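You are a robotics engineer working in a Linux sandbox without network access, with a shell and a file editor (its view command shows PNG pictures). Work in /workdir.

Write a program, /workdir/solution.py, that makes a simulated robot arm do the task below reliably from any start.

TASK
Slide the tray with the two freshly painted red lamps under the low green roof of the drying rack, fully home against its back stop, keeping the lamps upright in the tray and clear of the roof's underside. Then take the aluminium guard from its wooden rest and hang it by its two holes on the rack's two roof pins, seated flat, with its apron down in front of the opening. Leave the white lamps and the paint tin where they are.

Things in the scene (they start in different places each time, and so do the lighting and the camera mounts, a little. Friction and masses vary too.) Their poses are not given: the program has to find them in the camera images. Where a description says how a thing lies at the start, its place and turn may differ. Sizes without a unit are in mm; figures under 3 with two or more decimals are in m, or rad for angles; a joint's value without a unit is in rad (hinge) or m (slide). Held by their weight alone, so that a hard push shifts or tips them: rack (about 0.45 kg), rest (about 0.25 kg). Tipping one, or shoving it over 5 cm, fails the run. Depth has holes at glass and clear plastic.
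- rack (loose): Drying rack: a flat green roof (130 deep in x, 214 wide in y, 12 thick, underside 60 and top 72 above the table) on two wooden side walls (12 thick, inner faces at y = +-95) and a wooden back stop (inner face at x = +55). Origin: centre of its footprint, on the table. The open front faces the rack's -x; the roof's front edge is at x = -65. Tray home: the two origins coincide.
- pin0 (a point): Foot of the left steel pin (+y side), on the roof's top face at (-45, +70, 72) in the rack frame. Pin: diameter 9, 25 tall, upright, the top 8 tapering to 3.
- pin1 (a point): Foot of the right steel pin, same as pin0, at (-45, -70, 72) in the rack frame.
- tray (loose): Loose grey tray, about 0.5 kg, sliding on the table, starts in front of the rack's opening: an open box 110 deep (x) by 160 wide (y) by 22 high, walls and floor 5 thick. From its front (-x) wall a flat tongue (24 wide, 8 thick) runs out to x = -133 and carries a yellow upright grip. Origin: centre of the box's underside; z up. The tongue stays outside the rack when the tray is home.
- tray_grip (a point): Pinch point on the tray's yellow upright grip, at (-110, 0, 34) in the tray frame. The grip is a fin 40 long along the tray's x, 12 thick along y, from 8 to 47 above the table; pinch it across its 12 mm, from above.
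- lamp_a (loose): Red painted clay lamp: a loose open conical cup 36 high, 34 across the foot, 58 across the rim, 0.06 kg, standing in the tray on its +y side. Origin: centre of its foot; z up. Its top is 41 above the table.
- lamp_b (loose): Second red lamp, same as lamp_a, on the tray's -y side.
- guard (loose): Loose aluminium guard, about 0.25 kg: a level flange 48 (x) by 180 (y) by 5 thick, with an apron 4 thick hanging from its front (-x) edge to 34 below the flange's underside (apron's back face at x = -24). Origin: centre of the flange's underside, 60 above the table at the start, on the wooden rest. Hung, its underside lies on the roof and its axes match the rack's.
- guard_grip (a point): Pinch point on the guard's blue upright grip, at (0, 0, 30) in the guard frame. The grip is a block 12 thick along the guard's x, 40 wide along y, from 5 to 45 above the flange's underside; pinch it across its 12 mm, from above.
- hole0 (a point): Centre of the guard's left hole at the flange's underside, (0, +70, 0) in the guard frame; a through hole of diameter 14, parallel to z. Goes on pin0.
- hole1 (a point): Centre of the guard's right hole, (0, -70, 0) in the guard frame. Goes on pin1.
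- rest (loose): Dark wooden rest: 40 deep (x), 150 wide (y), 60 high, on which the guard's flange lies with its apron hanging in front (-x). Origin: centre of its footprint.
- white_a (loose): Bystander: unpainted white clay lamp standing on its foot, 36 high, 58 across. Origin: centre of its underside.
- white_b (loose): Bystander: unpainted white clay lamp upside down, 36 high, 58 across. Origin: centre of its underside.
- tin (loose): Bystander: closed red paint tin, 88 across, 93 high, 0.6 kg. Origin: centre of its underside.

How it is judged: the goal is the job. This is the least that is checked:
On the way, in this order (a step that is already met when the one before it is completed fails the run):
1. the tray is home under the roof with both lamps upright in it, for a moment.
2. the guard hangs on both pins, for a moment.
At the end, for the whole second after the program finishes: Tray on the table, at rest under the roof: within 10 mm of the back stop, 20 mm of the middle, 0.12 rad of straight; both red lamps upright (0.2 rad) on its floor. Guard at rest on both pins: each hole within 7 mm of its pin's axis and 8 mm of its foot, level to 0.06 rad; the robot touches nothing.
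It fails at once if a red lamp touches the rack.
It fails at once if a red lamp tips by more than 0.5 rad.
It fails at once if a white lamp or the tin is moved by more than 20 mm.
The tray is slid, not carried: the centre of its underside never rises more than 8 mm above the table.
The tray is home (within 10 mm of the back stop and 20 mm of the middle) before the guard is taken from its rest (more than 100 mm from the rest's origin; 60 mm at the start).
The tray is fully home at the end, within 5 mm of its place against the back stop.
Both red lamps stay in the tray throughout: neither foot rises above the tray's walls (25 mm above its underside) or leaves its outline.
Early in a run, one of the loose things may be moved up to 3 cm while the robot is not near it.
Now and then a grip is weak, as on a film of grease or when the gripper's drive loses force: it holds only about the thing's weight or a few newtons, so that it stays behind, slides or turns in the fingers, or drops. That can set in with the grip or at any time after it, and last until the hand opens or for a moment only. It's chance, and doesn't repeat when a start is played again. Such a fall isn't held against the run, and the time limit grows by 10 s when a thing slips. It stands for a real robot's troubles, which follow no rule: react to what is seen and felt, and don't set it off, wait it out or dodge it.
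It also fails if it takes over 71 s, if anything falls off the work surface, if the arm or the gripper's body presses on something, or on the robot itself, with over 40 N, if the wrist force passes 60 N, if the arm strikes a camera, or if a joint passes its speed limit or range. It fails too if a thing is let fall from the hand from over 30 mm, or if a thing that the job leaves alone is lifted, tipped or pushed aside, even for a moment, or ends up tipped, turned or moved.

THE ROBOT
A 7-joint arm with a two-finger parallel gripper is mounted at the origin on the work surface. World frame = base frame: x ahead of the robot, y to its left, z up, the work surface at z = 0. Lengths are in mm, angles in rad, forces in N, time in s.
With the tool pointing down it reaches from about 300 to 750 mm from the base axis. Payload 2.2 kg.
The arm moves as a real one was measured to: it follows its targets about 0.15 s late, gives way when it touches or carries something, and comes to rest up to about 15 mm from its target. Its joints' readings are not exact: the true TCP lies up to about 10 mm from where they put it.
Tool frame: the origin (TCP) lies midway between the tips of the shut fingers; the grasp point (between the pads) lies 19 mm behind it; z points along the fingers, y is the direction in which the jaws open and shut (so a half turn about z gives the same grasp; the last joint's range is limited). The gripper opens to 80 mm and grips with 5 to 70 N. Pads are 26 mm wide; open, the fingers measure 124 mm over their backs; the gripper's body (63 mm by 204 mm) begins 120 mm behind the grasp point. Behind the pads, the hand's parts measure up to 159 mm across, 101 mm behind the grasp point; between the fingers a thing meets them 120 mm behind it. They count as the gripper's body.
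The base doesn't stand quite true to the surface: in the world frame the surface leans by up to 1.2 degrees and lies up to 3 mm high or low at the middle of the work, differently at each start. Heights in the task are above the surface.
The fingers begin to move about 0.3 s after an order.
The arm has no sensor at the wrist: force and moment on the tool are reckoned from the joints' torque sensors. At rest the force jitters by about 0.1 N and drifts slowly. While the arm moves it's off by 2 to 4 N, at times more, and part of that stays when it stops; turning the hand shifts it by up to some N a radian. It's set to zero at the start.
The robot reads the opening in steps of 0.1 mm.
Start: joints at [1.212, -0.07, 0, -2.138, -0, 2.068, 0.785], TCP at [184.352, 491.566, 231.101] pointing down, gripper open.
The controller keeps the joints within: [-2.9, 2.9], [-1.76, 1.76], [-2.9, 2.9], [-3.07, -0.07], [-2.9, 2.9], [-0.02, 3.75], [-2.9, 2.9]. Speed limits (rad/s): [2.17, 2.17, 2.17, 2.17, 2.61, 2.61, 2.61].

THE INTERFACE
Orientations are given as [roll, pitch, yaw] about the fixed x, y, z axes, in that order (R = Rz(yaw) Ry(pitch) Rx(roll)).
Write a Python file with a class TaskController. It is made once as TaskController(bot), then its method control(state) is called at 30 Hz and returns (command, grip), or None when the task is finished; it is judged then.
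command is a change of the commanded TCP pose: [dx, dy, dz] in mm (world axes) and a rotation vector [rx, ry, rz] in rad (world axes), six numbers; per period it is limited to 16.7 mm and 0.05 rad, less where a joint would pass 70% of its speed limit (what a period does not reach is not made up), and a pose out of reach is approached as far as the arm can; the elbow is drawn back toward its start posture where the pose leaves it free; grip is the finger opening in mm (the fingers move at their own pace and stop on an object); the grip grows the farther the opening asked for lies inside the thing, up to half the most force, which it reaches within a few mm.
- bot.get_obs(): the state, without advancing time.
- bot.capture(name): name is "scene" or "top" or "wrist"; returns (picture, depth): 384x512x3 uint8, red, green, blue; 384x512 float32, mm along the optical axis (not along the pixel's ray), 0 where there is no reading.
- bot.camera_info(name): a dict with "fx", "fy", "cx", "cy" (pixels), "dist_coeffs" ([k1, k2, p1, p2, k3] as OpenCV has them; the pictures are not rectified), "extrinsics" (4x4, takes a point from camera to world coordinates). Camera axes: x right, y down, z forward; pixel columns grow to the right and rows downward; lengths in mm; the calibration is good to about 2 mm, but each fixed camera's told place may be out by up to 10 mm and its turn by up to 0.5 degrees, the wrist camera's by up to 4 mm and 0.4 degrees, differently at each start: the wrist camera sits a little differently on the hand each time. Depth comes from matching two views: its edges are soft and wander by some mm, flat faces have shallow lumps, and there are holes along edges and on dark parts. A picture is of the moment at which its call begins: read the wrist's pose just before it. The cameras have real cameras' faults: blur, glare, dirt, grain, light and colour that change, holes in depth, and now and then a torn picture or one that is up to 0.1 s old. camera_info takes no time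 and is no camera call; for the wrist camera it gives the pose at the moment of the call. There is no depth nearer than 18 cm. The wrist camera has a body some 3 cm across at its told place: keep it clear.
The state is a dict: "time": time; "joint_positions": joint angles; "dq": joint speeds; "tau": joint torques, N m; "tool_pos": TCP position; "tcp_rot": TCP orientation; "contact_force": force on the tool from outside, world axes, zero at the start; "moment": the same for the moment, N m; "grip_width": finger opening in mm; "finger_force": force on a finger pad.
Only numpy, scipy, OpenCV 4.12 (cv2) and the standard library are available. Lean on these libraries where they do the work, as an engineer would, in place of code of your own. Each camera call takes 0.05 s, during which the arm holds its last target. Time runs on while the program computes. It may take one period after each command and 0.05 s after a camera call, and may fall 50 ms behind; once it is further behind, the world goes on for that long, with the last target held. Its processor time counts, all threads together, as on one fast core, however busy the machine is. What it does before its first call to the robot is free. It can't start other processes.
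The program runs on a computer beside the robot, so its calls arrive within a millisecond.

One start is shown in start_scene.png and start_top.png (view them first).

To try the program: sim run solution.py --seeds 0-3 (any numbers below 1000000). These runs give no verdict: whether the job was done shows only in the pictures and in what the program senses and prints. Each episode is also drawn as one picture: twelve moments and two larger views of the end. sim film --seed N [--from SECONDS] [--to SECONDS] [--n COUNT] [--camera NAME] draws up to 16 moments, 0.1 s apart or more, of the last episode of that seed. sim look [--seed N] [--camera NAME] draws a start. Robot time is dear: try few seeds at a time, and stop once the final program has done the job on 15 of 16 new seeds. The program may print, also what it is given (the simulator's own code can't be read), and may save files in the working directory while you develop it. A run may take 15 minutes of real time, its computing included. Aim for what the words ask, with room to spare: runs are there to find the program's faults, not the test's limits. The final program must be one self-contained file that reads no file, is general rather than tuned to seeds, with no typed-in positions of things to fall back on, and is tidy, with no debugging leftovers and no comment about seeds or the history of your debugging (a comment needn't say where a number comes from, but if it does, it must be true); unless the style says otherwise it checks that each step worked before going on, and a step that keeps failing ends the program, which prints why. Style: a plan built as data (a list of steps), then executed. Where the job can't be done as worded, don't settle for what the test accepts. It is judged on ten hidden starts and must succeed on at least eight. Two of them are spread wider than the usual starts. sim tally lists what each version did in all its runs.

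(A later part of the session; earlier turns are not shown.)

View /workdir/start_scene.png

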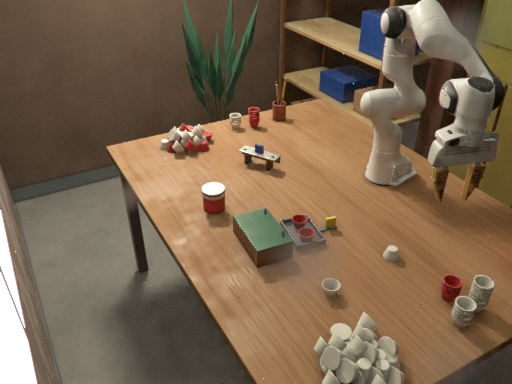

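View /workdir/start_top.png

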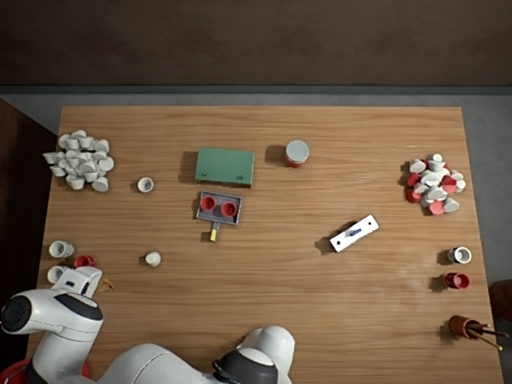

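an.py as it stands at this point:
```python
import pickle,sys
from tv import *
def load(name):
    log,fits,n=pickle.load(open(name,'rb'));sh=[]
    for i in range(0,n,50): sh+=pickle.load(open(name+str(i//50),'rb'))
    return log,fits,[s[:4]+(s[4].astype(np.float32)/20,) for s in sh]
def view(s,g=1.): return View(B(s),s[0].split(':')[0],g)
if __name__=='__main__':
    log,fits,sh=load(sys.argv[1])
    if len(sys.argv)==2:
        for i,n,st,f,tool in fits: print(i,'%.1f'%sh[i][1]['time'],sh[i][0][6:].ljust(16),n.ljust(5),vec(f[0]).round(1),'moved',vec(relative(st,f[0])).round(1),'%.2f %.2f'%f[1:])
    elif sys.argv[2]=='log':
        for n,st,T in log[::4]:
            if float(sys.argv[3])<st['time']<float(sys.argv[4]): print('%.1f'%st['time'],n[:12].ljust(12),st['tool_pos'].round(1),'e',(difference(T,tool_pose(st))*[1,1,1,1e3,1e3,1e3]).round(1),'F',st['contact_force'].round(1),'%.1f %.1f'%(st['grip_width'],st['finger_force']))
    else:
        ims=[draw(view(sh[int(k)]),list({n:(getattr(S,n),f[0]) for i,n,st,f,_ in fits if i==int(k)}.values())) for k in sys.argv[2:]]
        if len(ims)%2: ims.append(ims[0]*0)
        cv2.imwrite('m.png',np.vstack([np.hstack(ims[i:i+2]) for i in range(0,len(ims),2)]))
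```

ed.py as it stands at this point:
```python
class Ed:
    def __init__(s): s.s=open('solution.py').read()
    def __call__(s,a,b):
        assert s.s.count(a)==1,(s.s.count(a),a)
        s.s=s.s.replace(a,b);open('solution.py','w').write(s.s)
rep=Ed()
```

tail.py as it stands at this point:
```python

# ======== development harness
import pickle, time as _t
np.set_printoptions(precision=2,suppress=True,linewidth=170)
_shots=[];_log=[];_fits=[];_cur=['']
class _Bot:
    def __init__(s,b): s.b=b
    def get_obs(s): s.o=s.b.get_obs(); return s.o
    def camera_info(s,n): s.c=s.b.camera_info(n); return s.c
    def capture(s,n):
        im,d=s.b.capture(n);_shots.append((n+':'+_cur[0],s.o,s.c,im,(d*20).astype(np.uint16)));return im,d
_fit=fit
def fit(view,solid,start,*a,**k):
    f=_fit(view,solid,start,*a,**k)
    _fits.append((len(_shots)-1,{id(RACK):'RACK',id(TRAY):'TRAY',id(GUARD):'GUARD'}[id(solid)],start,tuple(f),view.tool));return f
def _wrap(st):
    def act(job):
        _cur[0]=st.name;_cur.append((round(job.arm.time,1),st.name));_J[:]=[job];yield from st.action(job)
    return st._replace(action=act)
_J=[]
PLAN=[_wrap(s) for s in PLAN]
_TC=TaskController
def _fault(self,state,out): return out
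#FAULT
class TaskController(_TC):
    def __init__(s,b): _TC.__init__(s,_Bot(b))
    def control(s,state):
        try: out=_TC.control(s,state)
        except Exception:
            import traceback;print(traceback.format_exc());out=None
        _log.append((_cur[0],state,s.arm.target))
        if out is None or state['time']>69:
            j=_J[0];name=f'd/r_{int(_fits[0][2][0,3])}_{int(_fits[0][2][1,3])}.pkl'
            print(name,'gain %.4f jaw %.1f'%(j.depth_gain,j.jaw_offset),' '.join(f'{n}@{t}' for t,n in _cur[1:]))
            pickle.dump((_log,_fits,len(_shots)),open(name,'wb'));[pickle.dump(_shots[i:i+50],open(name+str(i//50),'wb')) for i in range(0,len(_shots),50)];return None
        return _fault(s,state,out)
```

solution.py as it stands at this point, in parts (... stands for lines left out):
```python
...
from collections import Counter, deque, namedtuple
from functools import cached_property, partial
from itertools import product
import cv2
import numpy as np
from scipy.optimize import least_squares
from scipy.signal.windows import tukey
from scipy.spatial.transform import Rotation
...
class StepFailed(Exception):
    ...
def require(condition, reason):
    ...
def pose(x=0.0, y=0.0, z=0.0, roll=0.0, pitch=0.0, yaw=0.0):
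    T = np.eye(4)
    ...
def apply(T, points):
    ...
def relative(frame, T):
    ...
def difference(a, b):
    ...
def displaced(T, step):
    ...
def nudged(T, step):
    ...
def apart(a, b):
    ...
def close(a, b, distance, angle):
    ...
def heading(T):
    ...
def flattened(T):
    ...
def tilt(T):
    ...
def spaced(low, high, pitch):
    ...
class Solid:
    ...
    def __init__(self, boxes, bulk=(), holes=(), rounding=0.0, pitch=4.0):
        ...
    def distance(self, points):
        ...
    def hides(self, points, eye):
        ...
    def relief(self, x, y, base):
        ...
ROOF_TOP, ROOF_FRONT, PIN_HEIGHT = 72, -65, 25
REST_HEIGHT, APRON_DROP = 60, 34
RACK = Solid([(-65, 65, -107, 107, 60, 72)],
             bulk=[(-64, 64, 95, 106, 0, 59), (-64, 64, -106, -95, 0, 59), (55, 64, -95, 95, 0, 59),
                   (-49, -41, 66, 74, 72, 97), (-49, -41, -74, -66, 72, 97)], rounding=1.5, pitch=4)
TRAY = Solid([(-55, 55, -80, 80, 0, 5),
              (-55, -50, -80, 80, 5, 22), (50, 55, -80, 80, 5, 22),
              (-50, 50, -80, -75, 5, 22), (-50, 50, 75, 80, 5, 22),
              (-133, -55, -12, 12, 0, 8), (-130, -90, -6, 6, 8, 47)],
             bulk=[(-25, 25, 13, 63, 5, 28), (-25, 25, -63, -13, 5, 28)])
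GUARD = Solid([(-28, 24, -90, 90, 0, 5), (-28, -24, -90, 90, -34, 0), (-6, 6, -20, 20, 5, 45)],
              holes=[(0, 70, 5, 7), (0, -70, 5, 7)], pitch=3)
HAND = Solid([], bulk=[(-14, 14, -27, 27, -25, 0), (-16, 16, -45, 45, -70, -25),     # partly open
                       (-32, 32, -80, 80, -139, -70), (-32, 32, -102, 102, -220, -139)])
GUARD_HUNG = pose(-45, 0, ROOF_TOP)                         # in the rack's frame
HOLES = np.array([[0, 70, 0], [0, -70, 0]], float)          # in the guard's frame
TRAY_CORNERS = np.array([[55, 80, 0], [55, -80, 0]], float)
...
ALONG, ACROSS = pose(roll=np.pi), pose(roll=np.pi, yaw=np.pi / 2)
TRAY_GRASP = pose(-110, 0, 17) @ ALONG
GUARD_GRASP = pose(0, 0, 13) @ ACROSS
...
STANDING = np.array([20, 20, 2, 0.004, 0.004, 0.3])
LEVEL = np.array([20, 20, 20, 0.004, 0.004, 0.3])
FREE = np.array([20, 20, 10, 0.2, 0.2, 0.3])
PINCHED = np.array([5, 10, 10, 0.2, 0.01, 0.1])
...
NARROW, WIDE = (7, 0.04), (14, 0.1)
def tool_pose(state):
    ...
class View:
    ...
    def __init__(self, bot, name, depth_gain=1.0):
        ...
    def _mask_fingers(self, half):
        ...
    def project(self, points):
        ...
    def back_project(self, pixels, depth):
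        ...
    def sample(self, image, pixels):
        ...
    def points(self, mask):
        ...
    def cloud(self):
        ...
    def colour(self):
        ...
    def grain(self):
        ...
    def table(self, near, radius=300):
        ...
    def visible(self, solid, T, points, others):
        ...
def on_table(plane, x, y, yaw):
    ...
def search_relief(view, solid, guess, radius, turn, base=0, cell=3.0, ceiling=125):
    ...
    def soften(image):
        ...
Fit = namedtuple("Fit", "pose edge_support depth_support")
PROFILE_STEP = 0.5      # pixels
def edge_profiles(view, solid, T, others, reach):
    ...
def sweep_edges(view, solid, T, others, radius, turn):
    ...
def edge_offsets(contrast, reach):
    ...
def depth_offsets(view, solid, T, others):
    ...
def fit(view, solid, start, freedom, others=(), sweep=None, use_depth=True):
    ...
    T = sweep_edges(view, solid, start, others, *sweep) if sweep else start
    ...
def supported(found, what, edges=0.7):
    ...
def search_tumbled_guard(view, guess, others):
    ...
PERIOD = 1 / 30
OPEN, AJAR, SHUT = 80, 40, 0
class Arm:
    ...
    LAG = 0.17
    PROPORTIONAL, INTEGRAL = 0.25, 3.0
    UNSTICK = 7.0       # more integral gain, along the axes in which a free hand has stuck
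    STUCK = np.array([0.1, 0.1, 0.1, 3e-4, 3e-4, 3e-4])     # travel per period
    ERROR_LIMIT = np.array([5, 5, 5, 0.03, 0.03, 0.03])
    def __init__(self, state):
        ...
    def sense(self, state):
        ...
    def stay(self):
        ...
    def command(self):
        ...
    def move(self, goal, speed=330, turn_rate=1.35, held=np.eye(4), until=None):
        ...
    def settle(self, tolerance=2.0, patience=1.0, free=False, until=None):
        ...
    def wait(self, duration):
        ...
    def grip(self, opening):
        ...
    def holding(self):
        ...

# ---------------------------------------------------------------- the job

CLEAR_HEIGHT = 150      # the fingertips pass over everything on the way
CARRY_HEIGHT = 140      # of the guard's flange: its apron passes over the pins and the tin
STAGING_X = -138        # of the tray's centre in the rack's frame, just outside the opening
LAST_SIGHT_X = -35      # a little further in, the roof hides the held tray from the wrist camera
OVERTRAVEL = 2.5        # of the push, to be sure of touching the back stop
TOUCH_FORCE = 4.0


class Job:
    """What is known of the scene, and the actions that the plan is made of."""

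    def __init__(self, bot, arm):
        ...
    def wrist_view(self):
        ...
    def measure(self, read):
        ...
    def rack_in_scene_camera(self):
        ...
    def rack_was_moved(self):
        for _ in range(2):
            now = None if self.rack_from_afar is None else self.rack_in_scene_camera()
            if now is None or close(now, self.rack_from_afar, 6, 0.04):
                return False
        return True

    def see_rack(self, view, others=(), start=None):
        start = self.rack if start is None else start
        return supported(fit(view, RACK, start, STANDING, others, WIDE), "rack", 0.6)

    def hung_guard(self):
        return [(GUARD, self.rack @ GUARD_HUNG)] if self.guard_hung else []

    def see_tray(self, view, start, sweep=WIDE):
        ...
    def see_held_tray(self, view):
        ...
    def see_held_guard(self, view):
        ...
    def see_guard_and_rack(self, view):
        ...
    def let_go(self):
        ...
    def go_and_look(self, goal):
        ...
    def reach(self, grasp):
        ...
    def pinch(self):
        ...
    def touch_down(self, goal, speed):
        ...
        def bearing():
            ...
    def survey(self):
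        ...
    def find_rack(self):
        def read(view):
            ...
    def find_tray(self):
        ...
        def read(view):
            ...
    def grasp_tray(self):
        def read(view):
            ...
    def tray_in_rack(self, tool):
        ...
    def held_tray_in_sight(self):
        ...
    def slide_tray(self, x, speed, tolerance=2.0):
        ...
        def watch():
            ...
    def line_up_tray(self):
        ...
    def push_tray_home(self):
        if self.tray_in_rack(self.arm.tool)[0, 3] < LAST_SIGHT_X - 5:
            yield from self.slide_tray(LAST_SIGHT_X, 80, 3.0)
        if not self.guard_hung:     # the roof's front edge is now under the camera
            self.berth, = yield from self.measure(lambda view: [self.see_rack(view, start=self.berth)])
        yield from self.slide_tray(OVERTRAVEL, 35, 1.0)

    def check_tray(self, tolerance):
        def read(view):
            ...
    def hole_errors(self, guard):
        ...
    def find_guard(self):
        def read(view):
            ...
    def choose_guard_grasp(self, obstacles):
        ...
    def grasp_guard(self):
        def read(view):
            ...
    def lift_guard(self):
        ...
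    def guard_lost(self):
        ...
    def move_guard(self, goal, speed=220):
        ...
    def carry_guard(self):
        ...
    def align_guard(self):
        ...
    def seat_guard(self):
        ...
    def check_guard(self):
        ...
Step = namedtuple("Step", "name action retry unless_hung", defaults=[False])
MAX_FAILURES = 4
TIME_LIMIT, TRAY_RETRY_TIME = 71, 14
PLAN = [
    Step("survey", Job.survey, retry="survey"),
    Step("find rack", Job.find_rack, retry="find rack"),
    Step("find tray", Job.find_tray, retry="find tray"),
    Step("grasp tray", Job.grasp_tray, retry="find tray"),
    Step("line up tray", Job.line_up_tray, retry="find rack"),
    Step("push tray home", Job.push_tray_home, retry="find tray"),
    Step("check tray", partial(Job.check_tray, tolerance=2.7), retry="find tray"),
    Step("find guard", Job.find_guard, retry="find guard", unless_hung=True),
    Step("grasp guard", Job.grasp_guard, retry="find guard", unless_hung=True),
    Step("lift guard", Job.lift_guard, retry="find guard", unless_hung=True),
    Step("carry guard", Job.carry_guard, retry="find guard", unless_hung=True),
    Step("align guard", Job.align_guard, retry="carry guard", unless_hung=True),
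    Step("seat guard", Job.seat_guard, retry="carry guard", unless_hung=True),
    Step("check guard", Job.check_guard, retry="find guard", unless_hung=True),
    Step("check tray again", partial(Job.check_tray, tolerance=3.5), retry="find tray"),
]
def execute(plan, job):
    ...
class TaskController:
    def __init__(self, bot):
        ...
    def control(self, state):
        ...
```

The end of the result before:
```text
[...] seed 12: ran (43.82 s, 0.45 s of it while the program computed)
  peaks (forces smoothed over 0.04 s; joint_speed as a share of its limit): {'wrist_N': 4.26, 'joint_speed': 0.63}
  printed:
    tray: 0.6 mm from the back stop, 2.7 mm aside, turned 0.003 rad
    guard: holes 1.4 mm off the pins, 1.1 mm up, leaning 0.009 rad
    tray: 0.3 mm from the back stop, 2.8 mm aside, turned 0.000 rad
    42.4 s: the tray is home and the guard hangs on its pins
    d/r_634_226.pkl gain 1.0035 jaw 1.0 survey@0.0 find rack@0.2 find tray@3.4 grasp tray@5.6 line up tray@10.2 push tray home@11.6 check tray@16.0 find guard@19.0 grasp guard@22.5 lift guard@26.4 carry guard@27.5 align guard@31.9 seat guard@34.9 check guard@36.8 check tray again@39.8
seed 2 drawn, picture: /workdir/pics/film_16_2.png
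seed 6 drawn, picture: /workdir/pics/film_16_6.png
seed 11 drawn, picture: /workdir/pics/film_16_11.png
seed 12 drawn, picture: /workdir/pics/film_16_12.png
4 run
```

```bash
cd /workdir; for f in 706_91 667_83 634_226 701_79; do python3 an.py d/r_$f.pkl | grep -E "find rack|find tray|grasp tray|push.*RACK|check tray  " ; echo; done; python3 an.py d/r_706_91.pkl log 31 36.5;  python3 an.py d/r_706_91.pkl log 15.5 18.5
```

View /workdir/pics/film_16_12.png

```text
1 3.6 find rack        RACK  [ 707.4   90.6    5.4    2.7  -25.5 -177.7] moved [ 1.4 -0.2 -1.1  0.2 -0.1 22.3] 1.00 nan
2 3.8 find rack        RACK  [ 707.4   90.6    5.4    2.8  -25.6 -177.4] moved [ 1.5 -0.2  0.2  0.1 -0.  22.6] 1.00 nan
3 3.9 find rack        RACK  [ 694.9  109.3  -13.7   17.6    1.3 -170.7] moved [-1.3 -6.7 -1.9  1.1 -0.5  6.7] 0.91 0.65
4 6.1 find tray        TRAY  [ 558.4  137.4    4.6   15.4  -22.4 -370.1] moved [1.4 0.3 0.6 1.1 0.  7.5] 0.97 0.85
5 6.2 find tray        TRAY  [ 558.4  137.4    4.7   15.4  -22.6 -370.1] moved [1.4 0.3 0.6 1.2 0.  7.5] 0.98 0.85
6 7.6 grasp tray       TRAY  [ 555.7  141.     5.9   16.9  -22.7 -367.7] moved [-3.8  2.3  1.3  1.5 -0.1  2.4] 0.95 0.79
7 7.7 grasp tray       TRAY  [ 555.7  141.     5.9   16.9  -22.5 -367.6] moved [-3.8  2.3  1.3  1.6 -0.   2.4] 0.95 0.80
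8 9.8 grasp tray       TRAY  [ 554.5  142.     6.1   18.3  -22.9 -366.8] moved [-1.5  0.6  0.2  1.4 -0.2  0.9] 0.94 1.00
9 9.9 grasp tray       TRAY  [ 554.5  142.     6.1   17.8  -23.1 -367.1] moved [-1.5  0.6  0.2  0.9 -0.5  0.6] 0.95 1.00
10 10.7 grasp tray       TRAY  [ 554.3  141.4    6.1   18.   -23.6 -348.6] moved [ 0.1 -0.6  0.1  0.4 -0.3 18.4] 0.96 1.00
11 10.8 grasp tray       TRAY  [ 554.3  141.4    6.1   18.   -23.6 -348.7] moved [ 0.1 -0.7  0.   0.4 -0.3 18. ] 0.96 1.00
27 15.8 push tray home   RACK  [ 705.8   98.     6.7    2.6  -26.2 -174.4] moved [ 1.9  3.6 -0.1 -0.  -0.7  3.2] 0.81 nan
28 15.9 push tray home   RACK  [ 705.9   98.5    6.7    2.6  -26.3 -174.3] moved [ 1.9  4.1 -0.1 -0.  -0.7  3.2] 0.78 nan
31 20.8 check tray       RACK  [ 709.7   91.9    6.4    3.3  -25.3 -180.3] moved [ 2.   1.7  0.9  0.5  0.2 -2.8] 1.00 1.00
31 20.8 check tray       TRAY  [ 709.7   94.5    6.1    7.1  -26.  -179. ] moved [ 1.8 -0.7 -0.   0.9 -0.   1.4] 1.00 1.00
32 20.9 check tray       RACK  [ 709.7   91.9    6.5    3.9  -25.2 -179.1] moved [-0.   0.1  0.1  0.6  0.1  1.3] 1.00 1.00
32 20.9 check tray       TRAY  [ 709.7   94.8    6.3    7.   -25.7 -175.5] moved [-1.1 -0.9  0.2  0.6  0.1  3.5] 1.00 1.00

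1 3.5 find rack        RACK  [ 668.6   82.7    1.4  -16.7  -31.9 -198.4] moved [ 1.6  0.1 -3.  -0.1  0.   1.7] 1.00 nan
2 3.7 find rack        RACK  [ 668.7   82.7    1.5  -16.4  -31.9 -199.4] moved [1.8 0.  0.3 0.  0.1 0.7] 1.00 nan
3 3.8 find rack        RACK  [ 659.5   85.2    0.5   -5.8   -2.9 -191.9] moved [ 1.3 -2.2 -0.9  0.1 -0.9  7.5] 0.93 0.47
4 5.9 find tray        TRAY  [ 516.2  150.2   -1.5   -4.7  -33.  -358.1] moved [-0.6  1.9  0.6  0.6 -0.4 41.5] 0.97 0.82
5 6.0 find tray        TRAY  [ 516.2  150.2   -1.5   -4.5  -32.9 -358.2] moved [-0.6  1.9  0.6  0.7 -0.4 41.4] 0.98 0.83
6 7.5 grasp tray       TRAY  [ 513.2  154.5   -0.4   -3.1  -33.  -356.4] moved [-4.2  3.   1.2  1.5 -0.1  1.7] 0.95 0.85
7 7.5 grasp tray       TRAY  [ 513.3  154.5   -0.5   -3.1  -33.  -356.7] moved [-4.2  3.   1.2  1.5 -0.1  1.5] 0.92 0.86
8 9.7 grasp tray       TRAY  [ 512.1  155.7   -0.3   -2.   -33.  -355.8] moved [-1.5  0.7  0.2  1.2  0.   0.7] 0.96 1.00
9 9.7 grasp tray       TRAY  [ 512.1  155.7   -0.4   -2.1  -33.1 -356.2] moved [-1.5  0.7  0.1  1.  -0.1  0.4] 0.95 1.00
10 10.5 grasp tray       TRAY  [ 511.4  154.7   -0.3   -2.5  -33.1 -332.3] moved [-0.2 -1.2  0.1  0.4 -0.1 23.7] 0.97 1.00
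11 10.6 grasp tray       TRAY  [ 511.4  154.7   -0.3   -2.4  -33.2 -332.4] moved [-0.2 -1.2  0.   0.4 -0.1 23.6] 0.97 1.00
24 15.1 push tray home   RACK  [ 667.3   91.8    2.5  -16.6  -32.6 -197.3] moved [ 2.   4.4 -0.1 -0.  -0.7  1.6] 0.61 nan
25 15.1 push tray home   RACK  [ 667.1   91.1    2.5  -16.6  -32.6 -196.9] moved [ 2.   3.7 -0.1 -0.  -0.7  2. ] 0.60 nan
28 20.1 check tray       RACK  [ 670.6   84.3    2.1  -16.   -31.8 -206.3] moved [ 1.6  2.   0.6  0.3  0.2 -7.4] 1.00 1.00
28 20.1 check tray       TRAY  [ 670.9   87.     1.9  -13.2  -32.1 -203.2] moved [-0.8 -1.6  0.1  0.5  0.1  3.7] 1.00 1.00
29 20.1 check tray       RACK  [ 670.6   84.4    2.1  -15.6  -31.7 -206.1] moved [0.  0.  0.  0.4 0.1 0.2] 1.00 1.00
29 20.1 check tray       TRAY  [ 670.9   86.6    1.9  -12.5  -32.  -209.4] moved [-0.8 -2.1  0.1  1.1  0.1 -2.8] 1.00 1.00

1 3.2 find rack        RACK  [ 636.1  225.4    7.9   -6.   -38.2 -139.9] moved [  2.1  -0.4  -0.9  -0.   -0.  -19.8] 1.00 nan
2 3.4 find rack        RACK  [ 636.1  225.4    7.9   -5.6  -38.3 -140.3] moved [  2.2  -0.3   0.3   0.1  -0.1 -20.1] 1.00 nan
3 3.4 find rack        RACK  [ 621.7  224.1   -7.6  -13.3  -16.8 -131.4] moved [-3.5 -6.9 -0.8  1.5 -0.6  8.9] 0.69 0.66
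4 5.5 find tray        TRAY  [ 475.   228.1    4.7    6.5  -35.8 -309.3] moved [ 1.8  1.4  0.5 -0.1  0.  31.2] 0.94 0.80
5 5.6 find tray        TRAY  [ 475.1  228.     4.8    6.4  -35.8 -309.5] moved [ 1.9  1.4  0.5 -0.4 -0.  31. ] 0.94 0.80
6 7.0 grasp tray       TRAY  [ 472.3  229.2    5.7    7.4  -36.  -304.2] moved [-2.9  0.3  1.1  1.1 -0.1  5.1] 0.95 0.80
7 7.1 grasp tray       TRAY  [ 472.3  229.2    5.8    7.5  -35.9 -304.1] moved [-2.9  0.3  1.1  1.2 -0.   5.3] 0.94 0.80
8 9.2 grasp tray       TRAY  [ 470.7  229.6    5.5    8.4  -36.  -303.8] moved [-1.7 -0.1 -0.2  1.  -0.   0.4] 0.92 0.98
9 9.3 grasp tray       TRAY  [ 470.7  229.7    5.5    8.2  -35.9 -303.3] moved [-1.7 -0.1 -0.1  0.8  0.1  0.9] 0.90 0.98
10 10.1 grasp tray       TRAY  [ 470.5  229.3    5.6    8.3  -36.  -294.3] moved [-0.  -0.4  0.   0.4 -0.   9.2] 0.92 0.98
11 10.2 grasp tray       TRAY  [ 470.5  229.3    5.6    8.2  -36.  -294.2] moved [-0.1 -0.4  0.   0.3  0.1  9.3] 0.92 0.98
24 14.1 push tray home   RACK  [ 633.2  231.2    8.6   -5.9  -38.8 -137.8] moved [ 1.   5.1 -0.1  0.  -0.5  2.3] 0.96 nan
25 14.1 push tray home   RACK  [ 633.2  231.4    8.6   -5.9  -38.8 -137.1] moved [ 1.   5.3 -0.1  0.  -0.5  3. ] 0.92 nan
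28 19.0 check tray       RACK  [ 638.1  226.5    8.8   -5.4  -38.1 -143.7] moved [ 1.8  1.4  0.9  0.3  0.1 -3.7] 1.00 1.00
28 19.0 check tray       TRAY  [ 637.9  229.2    8.6   -2.8  -37.7 -140.4] moved [1.6 0.1 0.1 0.4 0.1 3.7] 1.00 1.00
29 19.0 check tray       RACK  [ 638.1  226.5    8.9   -5.1  -38.1 -142.7] moved [0.  0.  0.  0.3 0.1 1. ] 1.00 1.00
29 19.0 check tray       TRAY  [ 637.8  229.2    8.7   -2.8  -37.9 -140.9] moved [-1.5 -0.4  0.3  0.5 -0.   2.1] 1.00 1.00

1 3.6 find rack        RACK  [701.7  78.2   8.8  -6.8  -6.9 -59.6] moved [  0.8  -0.7  -0.4   0.1  -0.1 -19.6] 1.00 nan
2 3.8 find rack        RACK  [701.8  78.2   8.7  -6.7  -6.8 -59.5] moved [  0.8  -0.7   0.2   0.1   0.  -19.5] 1.00 nan
3 3.9 find rack        RACK  [705.5  88.3   1.9   4.1  13.8 -44.9] moved [-0.9 -5.  -0.5  0.3  0.1 14.7] 0.92 0.50
4 6.0 find tray        TRAY  [ 554.5   99.4   10.3   -0.2   -7.1 -131.1] moved [ 2.   2.7  0.6  0.9 -0.4 48.5] 0.96 0.85
5 6.2 find tray        TRAY  [ 554.5   99.4   10.2    0.    -7.1 -131.4] moved [ 2.   2.7  0.6  1.1 -0.2 48.2] 0.97 0.84
6 7.6 grasp tray       TRAY  [ 552.6  101.7   11.3    1.2   -7.2 -128.5] moved [-2.2  2.   1.   1.3 -0.   2.8] 0.98 0.72
7 7.7 grasp tray       TRAY  [ 552.6  101.7   11.3    1.2   -7.3 -128.8] moved [-2.2  2.   1.   1.3 -0.2  2.5] 0.98 0.74
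8 9.8 grasp tray       TRAY  [ 551.4  102.7   11.4    2.6   -7.6 -127.9] moved [-1.3  0.9  0.1  1.4 -0.3  0.7] 0.86 0.95
9 9.9 grasp tray       TRAY  [ 551.4  102.7   11.3    2.8   -7.7 -128.2] moved [-1.3  0.8  0.1  1.6 -0.5  0.5] 0.83 0.95
10 10.7 grasp tray       TRAY  [ 551.2  102.    11.4    2.7   -7.9 -108.3] moved [-0.1 -0.7  0.   0.2 -0.2 19.7] 0.84 0.95
11 10.8 grasp tray       TRAY  [ 551.2  102.    11.3    2.8   -8.  -108.3] moved [-0.1 -0.7  0.   0.2 -0.3 19.8] 0.85 0.95
22 14.7 push tray home   RACK  [699.2  81.1   9.7  -6.8  -7.6 -57.1] moved [ 0.6  0.  -0.1  0.  -0.8  2.4] 0.82 nan
23 14.8 push tray home   RACK  [699.6  88.3   9.6  -6.8  -7.3 -57.3] moved [ 0.6  7.2 -0.1  0.  -0.5  2.2] 0.84 nan
24 14.9 push tray home   RACK  [700.8  81.    9.7  -6.8  -8.1 -50.4] moved [ 2.3  0.  -0.1 -0.  -1.3  9.1] 0.78 nan
27 19.7 check tray       RACK  [704.4  79.3   9.6  -6.4  -6.7 -59.8] moved [ 2.6  1.2  0.8  0.4  0.1 -0.3] 1.00 1.00
27 19.7 check tray       TRAY  [703.6  78.1   9.3  -4.2  -7.  -58.2] moved [-1.9  0.5  0.2  0.1  0.   1.7] 0.91 1.00
28 19.8 check tray       RACK  [704.6  79.2   9.7  -6.1  -6.7 -60.7] moved [ 0.2 -0.1  0.2  0.3 -0.  -0.8] 1.00 1.00
28 19.8 check tray       TRAY  [703.7  77.7   9.4  -4.5  -7.3 -59.9] moved [1.  0.4 0.1 0.4 0.  0.8] 0.91 0.94

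31.1 carry guard  [652.6  58.7 159. ] e [ 2.9 26.9 -0.9  2.9  2.8 -8.6] F [ 0.4 -1.  -3.3] 10.1 35.0
31.2 carry guard  [650.1  82.4 159.1] e [ 5.3 14.  -1.   3.9  4.3 -4.6] F [-0.2  0.3 -3.2] 10.1 35.0
31.4 carry guard  [649.3  95.2 159.7] e [ 6.1  4.1 -1.6  4.2  6.8  0.2] F [ 0.3  0.4 -3.3] 10.1 35.0
31.5 align guard  [651.9  97.5 160.1] e [ 3.5  1.8 -2.1  3.2 10.1  3.3] F [ 0.5  0.  -3.3] 10.1 35.0
31.6 align guard  [655.3  96.7 158.8] e [ 0.   2.7 -0.7  3.  11.5  5.6] F [ 0.1  0.3 -2.9] 10.1 35.0
31.8 align guard  [657.7  97.1 157.1] e [-2.3  2.2  1.   2.3 11.4  5.7] F [ 0.2  0.3 -2.9] 10.1 35.0
32.0 align guard  [659.   98.8 157.2] e [-3.6  0.5  0.9  2.  13.   3.6] F [-0.5  0.4 -3. ] 10.1 35.0
32.1 align guard  [659.4  99.  157.6] e [-3.7  0.3 -0.8  2.9 14.   3.2] F [-0.4  0.4 -3.3] 10.1 35.0
32.3 align guard  [658.7  98.  157.3] e [-2.   1.  -4.8  4.5 11.5  4.1] F [-0.2  0.8 -3. ] 10.1 35.0
32.4 align guard  [657.8  97.5 155.4] e [ 0.4  1.3 -9.1  6.4  7.3  4.3] F [-0.4 -0.2 -2.7] 10.1 35.0
32.5 align guard  [656.2  97.1 149.4] e [ 3.5  1.3 -9.5  8.5 -1.5  4.3] F [-1.2 -0.4 -1.6] 10.1 35.0
32.7 align guard  [654.4  96.2 141.2] e [  6.7   2.   -7.6  10.9 -13.3   5. ] F [-0.2  0.2 -2.3] 10.1 35.0
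32.8 align guard  [654.7  95.5 134.7] e [  7.8   2.3  -7.3  11.9 -20.5   6.4] F [-0.1 -0.5 -2.6] 10.1 35.0
32.9 align guard  [658.   96.1 129.5] e [  5.6   1.5  -6.3   8.6 -16.    8.1] F [ 0.3 -0.4 -1.9] 10.1 35.0
33.1 align guard  [661.3  97.  124.1] e [ 2.6  0.6 -2.2  5.1 -9.2  9.3] F [ 0.2 -0.3 -1.6] 10.1 35.0
33.2 align guard  [663.3  97.2 120.7] e [ 0.6  0.4  1.2  3.2 -5.2  9.8] F [-0.9 -0.9 -2.9] 10.1 35.0
33.3 align guard  [664.2  97.4 120.7] e [-0.3  0.1  1.1  1.6 -2.9  6. ] F [-1.1 -0.8 -2.3] 10.1 35.0
33.5 align guard  [665.1  98.  121.6] e [-1.2 -0.4  0.2 -0.3 -1.3  1.3] F [-1.1 -0.7 -3. ] 10.1 35.0
33.6 align guard  [665.2  98.1 121.7] e [-1.3 -0.6  0.1 -0.6 -1.1 -0.5] F [-1.1 -0.5 -2.9] 10.1 35.0
33.7 align guard  [665.2  97.8 121.7] e [-1.3 -0.3  0.1  0.  -1.  -0.6] F [-1.2 -0.8 -2.8] 10.1 35.0
33.9 align guard  [665.2  97.7 121.7] e [-1.3 -0.1  0.2  0.6 -1.  -0.2] F [-1.  -0.7 -2.8] 10.1 35.0
34.0 align guard  [665.2  97.9 121.7] e [-1.3 -0.3  0.2  0.5 -1.1  0.2] F [-0.7 -0.9 -3. ] 10.1 35.0
34.1 align guard  [665.   98.  121.3] e [-1.1 -0.4  0.6  0.  -1.3  0.3] F [-0.5 -0.9 -3. ] 10.1 35.0
34.3 align guard  [664.5  97.7 120.6] e [-0.6 -0.1  1.2 -0.2 -0.8 -0. ] F [-0.1 -1.  -3.4] 10.1 35.0
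34.5 seat guard   [663.6  97.1 122.2] e [ 0.3  0.4 -0.4  0.   1.2 -0.2] F [ 0.2 -0.9 -3.4] 10.1 35.0
34.6 seat guard   [663.4  97.4 122.8] e [ 0.5  0.1 -2.  -0.1  1.9 -0.2] F [-0.  -0.6 -3.6] 10.1 35.0
34.8 seat guard   [662.8  97.4 122.1] e [ 1.2  0.2 -3.6  0.2  0.6 -0. ] F [-0.2 -0.8 -3.7] 10.1 35.0
34.9 seat guard   [662.2  97.1 120.7] e [ 2.   0.4 -5.1  0.3  0.2  0.2] F [ 0.1 -1.4 -3.6] 10.1 35.0
35.0 seat guard   [661.5  96.9 118.7] e [ 2.9  0.6 -6.   0.2  0.5  0.2] F [-0.2 -1.2 -3.1] 10.1 35.0
35.2 seat guard   [661.1  96.9 116.2] e [ 3.4  0.6 -6.4  0.1  1.1  0.1] F [-0.6 -0.7 -2.9] 10.1 35.0
35.3 seat guard   [661.8  97.1 112.2] e [ 2.9  0.4 -5.4 -0.2  1.5  0.1] F [ 0.8 -0.5 -2.5] 10.1 35.0
35.4 seat guard   [662.5  97.1 107.5] e [ 2.3  0.4 -3.5 -0.3  1.4  0.1] F [ 0.1 -1.4 -2.7] 10.1 35.0
35.6 seat guard   [663.1  97.1 103.9] e [ 1.9  0.4 -2.8 -0.3  1.4  0.1] F [ 0.3 -1.  -3.2] 10.1 35.0
35.7 seat guard   [663.4  97.2 101.7] e [ 1.7  0.2 -3.6 -0.4  1.6  0.1] F [ 1.2 -0.7 -2.8] 10.1 35.0
35.8 seat guard   [663.7  97.3  99.5] e [ 1.6  0.1 -4.3 -0.4  1.5  0.1] F [ 1.2 -0.1 -2.5] 10.1 35.0
36.0 seat guard   [663.9  97.3  96.3] e [ 1.4  0.1 -4.1 -0.3  1.   0. ] F [ 1.3 -0.3 -2.8] 10.1 35.0
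36.1 seat guard   [664.3  97.3  92.7] e [ 1.2  0.1 -3.3 -0.3  0.7  0. ] F [ 0.   0.3 -2.7] 10.1 35.0
36.2 seat guard   [664.7  97.3  89.6] e [ 1.   0.1 -3.  -0.2  0.7  0. ] F [-0.5  0.  -2.2] 10.1 35.0
36.5 check guard  [665.3  97.5  88.7] e [-0.1 -0.   0.  -0.2  0.1 -0. ] F [-1.4 -0.1 -0. ] 10.1 35.0
15.5 push tray ho [561.9 122.5  23.3] e [-1.  -0.2  0.6  1.   0.2  0. ] F [-2.4  0.2 -1.1] 10.1 35.0
15.6 push tray ho [562.7 122.4  22.8] e [-1.8 -0.   1.1  1.3 -1.2 -0.2] F [-2.9  0.  -1.2] 10.1 35.0
16.0 push tray ho [562.7 122.4  22.8] e [-1.7 -0.1  1.1  1.3 -1.2 -0.3] F [-2.9  0.1 -1.2] 10.1 35.0
16.1 push tray ho [562.6 122.4  22.8] e [-0.3 -0.2  1.2  1.3 -1.2 -0.6] F [-2.9  0.  -1. ] 10.1 35.0
16.3 push tray ho [562.8 122.3  22.9] e [ 3.1 -0.4  1.2  1.3 -1.1 -1.2] F [-3.2  0.3 -1.1] 10.1 35.0
16.4 push tray ho [563.5 122.1  23.5] e [ 6.9 -0.6  0.6  1.2 -0.8 -2.2] F [-3.   0.7 -2.3] 10.1 35.0
16.6 push tray ho [566.4 121.3  25.4] e [ 8.5 -0.2 -1.2  1.  -0.2 -2.2] F [-2.7  0.3 -2.5] 10.1 35.0
16.7 push tray ho [573.6 119.9  25.7] e [ 5.9  0.8 -1.2  0.9  0.1 -0.4] F [-2.8 -1.5 -3.4] 10.1 35.0
16.9 push tray ho [578.  119.8  24.3] e [ 6.   0.5  0.3  1.   0.4 -0. ] F [-3.5 -1.8 -3.2] 10.0 35.0
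17.0 push tray ho [582.6 120.1  24.3] e [ 6.1 -0.2  0.3  1.   0.8  0. ] F [-2.8 -1.4 -4.1] 10.0 35.0
17.1 push tray ho [587.1 119.8  24.9] e [ 6.1 -0.3 -0.2  1.1  0.3 -0.4] F [-3.5 -1.  -4.2] 10.0 35.0
17.3 push tray ho [591.7 119.2  25. ] e [ 5.7 -0.1 -0.1  1.2 -0.1 -1. ] F [-3.  -1.  -4.2] 10.0 35.0
17.4 push tray ho [596.4 118.7  24.8] e [ 3.5  0.2  0.1  1.2  0.1 -0.7] F [-3.4 -0.8 -4. ] 10.0 35.0
17.5 push tray ho [598.9 118.6  24.4] e [ 1.6  0.3  0.6  1.2 -3.4  0.1] F [-4.1 -0.9 -3.9] 10.0 35.0
17.7 push tray ho [599.6 118.7  24.2] e [ 0.9  0.2  0.7  1.4 -5.3  0.3] F [-4.  -1.3 -3.7] 10.0 35.0
17.8 push tray ho [599.8 118.7  24.4] e [ 0.6  0.1  0.5  1.3 -4.9  0.4] F [-4.1 -1.1 -3.7] 10.0 35.0
17.9 check tray   [599.8 118.7  24.4] e [-0.  0.  0.  0.  0.  0.] F [-4.1 -1.1 -3.8] 10.0 35.0
18.1 check tray   [599.8 118.7  24.4] e [-0.  0.  0.  0.  0. -0.] F [-4.1 -1.1 -3.7] 10.0 35.0
18.2 check tray   [600.1 118.8  24.6] e [-0.2 -0.  -0.2 -0.1  0.4 -0. ] F [-2.8 -1.3 -1.7] 13.5 0.0
18.3 check tray   [604.9 119.   28.1] e [-5.1 -0.2 -3.6 -1.7  8.9  0.2] F [-1.1 -0.5 -0.2] 25.7 0.0
18.5 check tray   [605.5 118.8  28.3] e [-5.7 -0.1 -3.8 -1.9  9.6  0.3] F [-2.2 -0.3 -0.1] 37.8 0.0
```

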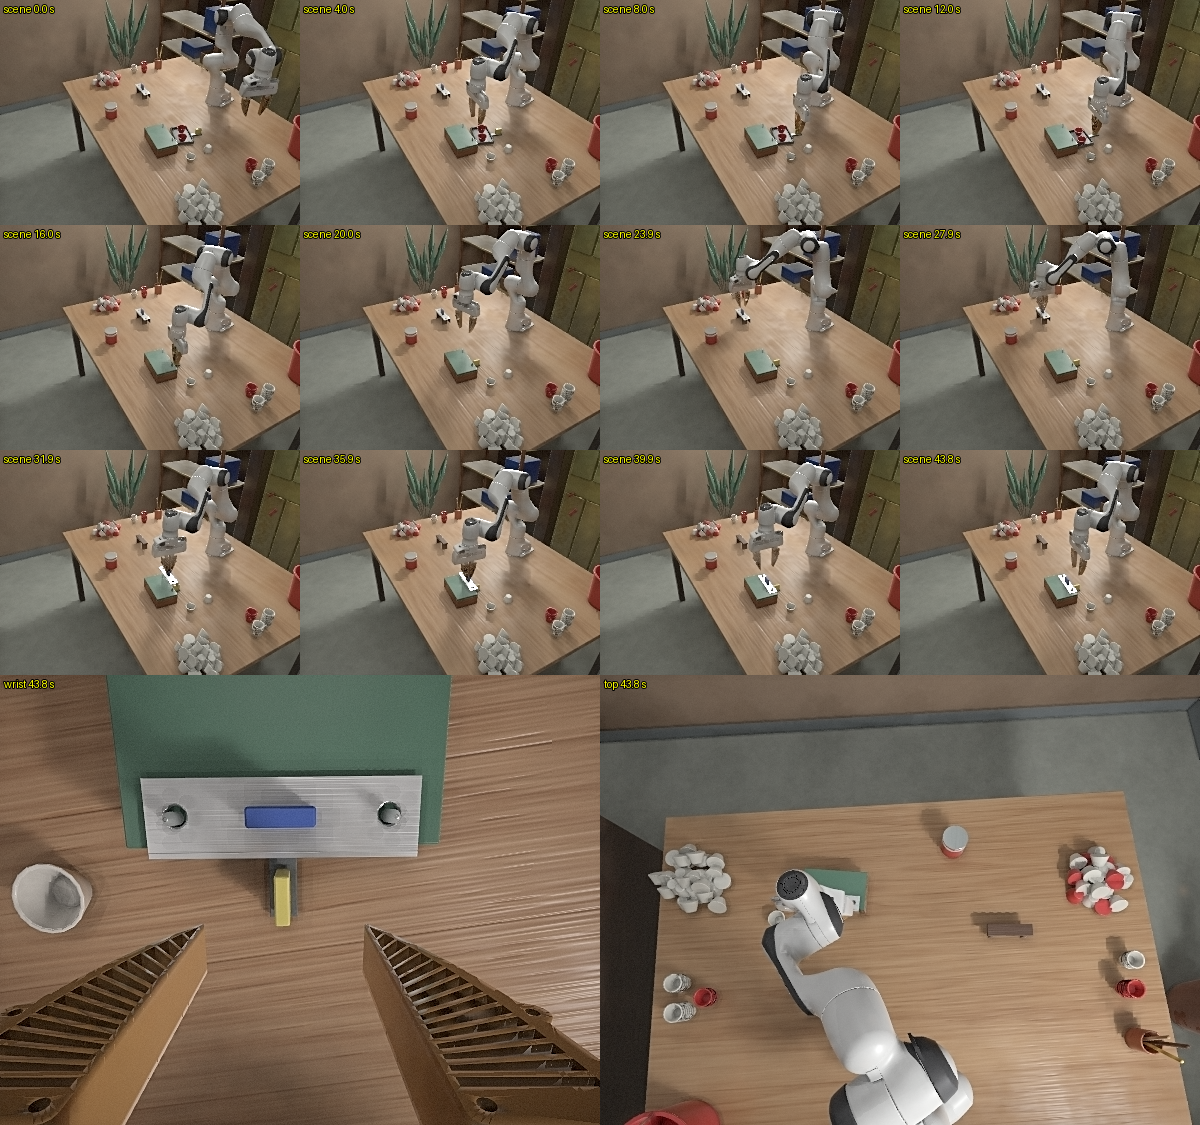

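```bash
cd /workdir; python3 - <<'E'
from ed import rep
rep("""        if not self.guard_hung:     # the roof's front edge is now under the camera
            self.berth, = yield from self.measure(lambda view: [self.see_rack(view, start=self.berth)])
""","")
rep("""others=(), start=None):
        start = self.rack if start is None else start
        return supported(fit(view, RACK, start,""","""others=()):
        return supported(fit(view, RACK, self.rack,""")
rep("OVERTRAVEL = 2.5 ","OVERTRAVEL = 3.5 ")
E
cat > fault.sh <<'E'
# step delay duration opening seeds
python3 - "$@" <<'P'
import sys
st,dl,du,op=sys.argv[1:5]
f=f'''
_T=[]
def _fault(self,state,out):
    if _cur[0]=={st!r} and not _T: _T.append(state['time'])
    if _T and {dl}<state['time']-_T[0]<{dl}+{du} and out[1]==0: return out[0],{op}
    return out
'''
open(f'dev_{sys.argv[5]}.py','w').write(open('solution.py').read()+open('tail.py').read().replace('#FAULT',f))
P
sim run dev_$5.py --seeds $5
E
rm d/r_*; bash fault.sh "carry guard" 1.4 0.3 15 13;  bash fault.sh "carry guard" 2.3 0.3 15 14; bash fault.sh "carry guard" 3.1 0.3 15 15; bash fault.sh "carry guard" 0.6 0.3 15 16
```

```text
seed 13: ran (47.0 s, 10.28 s of it while the program computed)
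  peaks (forces smoothed over 0.04 s; joint_speed as a share of its limit): {'wrist_N': 4.53, 'joint_speed': 0.6}
  printed:
    tray: 0.7 mm from the back stop, -1.6 mm aside, turned -0.002 rad
    30.2 s: 'carry guard' failed: the guard fell from the fingers
    35.8 s: 'find guard' failed: the guard is not clearly seen (edges 0.52, depth 0.26)
    39.2 s: 'find guard' failed: the guard is not clearly seen (edges 0.28, depth 0.60)
    42.5 s: 'find guard' failed: the guard is not clearly seen (edges 0.44, depth 0.77)
    45.7 s: 'find guard' failed: the guard is not clearly seen (edges 0.58, depth 0.36)
    giving up: 'find guard' failed 4 times
    d/r_642_165.pkl gain 1.0026 jaw 3.6 survey@0.0 find rack@0.2 find tray@3.5 grasp tray@5.8 line up tray@10.4 push tray home@12.5 check tray@16.7 find guard@19.7 grasp guard@22.8 lift guard@26.8 carry guard@28.0 find guard@30.2 find guard@35.8 find guard@39.2 find guard@42.5
seed 13 drawn, picture: /workdir/pics/film_17_13.png
1 run
seed 14: ran (46.18 s, 8.55 s of it while the program computed)
  peaks (forces smoothed over 0.04 s; joint_speed as a share of its limit): {'wrist_N': 4.02, 'joint_speed': 0.49}
  printed:
    tray: 0.5 mm from the back stop, -2.3 mm aside, turned 0.000 rad
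    30.1 s: 'carry guard' failed: the guard fell from the fingers
    35.5 s: 'find guard' failed: the guard is not clearly seen (edges 0.38, depth 0.27)
    38.0 s: 'find guard' failed: the guard lies with its grip out of reach from above
    41.8 s: 'find guard' failed: the guard is not clearly seen (edges 0.42, depth 0.69)
    44.9 s: 'find guard' failed: the guard is not clearly seen (edges 0.49, depth 0.76)
    giving up: 'find guard' failed 4 times
    d/r_716_89.pkl gain 1.0027 jaw 2.2 survey@0.0 find rack@0.2 find tray@3.8 grasp tray@6.2 line up tray@10.8 push tray home@11.9 check tray@16.1 find guard@19.2 grasp guard@21.8 lift guard@25.9 carry guard@27.1 find guard@30.1 find guard@35.5 find guard@38.0 find guard@41.8
seed 14 drawn, picture: /workdir/pics/film_18_14.png
1 run
seed 15: ran (48.29 s, 8.76 s of it while the program computed)
  peaks (forces smoothed over 0.04 s; joint_speed as a share of its limit): {'wrist_N': 3.3, 'joint_speed': 0.64}
  printed:
    tray: 0.5 mm from the back stop, -2.9 mm aside, turned 0.002 rad
    32.1 s: 'carry guard' failed: the guard fell from the fingers
    37.7 s: 'find guard' failed: the guard is not clearly seen (edges 0.52, depth 0.18)
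    40.3 s: 'find guard' failed: the guard lies with its grip out of reach from above
    44.2 s: 'find guard' failed: the guard is not clearly seen (edges 0.63, depth 0.32)
    47.0 s: 'find guard' failed: the guard is not clearly seen (edges 0.25, depth 0.77)
    giving up: 'find guard' failed 4 times
    d/r_686_224.pkl gain 1.0052 jaw -2.3 survey@0.0 find rack@0.2 find tray@3.5 grasp tray@5.8 line up tray@10.4 push tray home@11.8 check tray@16.1 find guard@19.1 grasp guard@23.0 lift guard@27.0 carry guard@28.2 find guard@32.1 find guard@37.7 find guard@40.3 find guard@44.2
seed 15 drawn, picture: /workdir/pics/film_19_15.png
1 run
seed 16: ran (55.17 s, 0.45 s of it while the program computed)
  peaks (forces smoothed over 0.04 s; joint_speed as a share of its limit): {'wrist_N': 4.29, 'joint_speed': 0.64}
  printed:
    tray: 0.3 mm from the back stop, -0.5 mm aside, turned 0.002 rad
    30.1 s: 'carry guard' failed: the guard fell from the fingers
    guard: holes 1.0 mm off the pins, 0.6 mm up, leaning 0.006 rad
    tray: 0.5 mm from the back stop, -0.8 mm aside, turned -0.000 rad
    53.8 s: the tray is home and the guard hangs on its pins
    d/r_691_-23.pkl gain 1.0031 jaw 0.8 survey@0.0 find rack@0.2 find tray@4.0 grasp tray@6.4 line up tray@10.9 push tray home@13.9 check tray@18.5 find guard@21.6 grasp guard@24.3 lift guard@27.5 carry guard@28.7 find guard@30.1 grasp guard@33.1 lift guard@36.4 carry guard@37.6 align guard@40.8 seat guard@46.2 check guard@48.1 check tray again@51.1
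seed 16 drawn, picture: /workdir/pics/film_20_16.png
1 run
```

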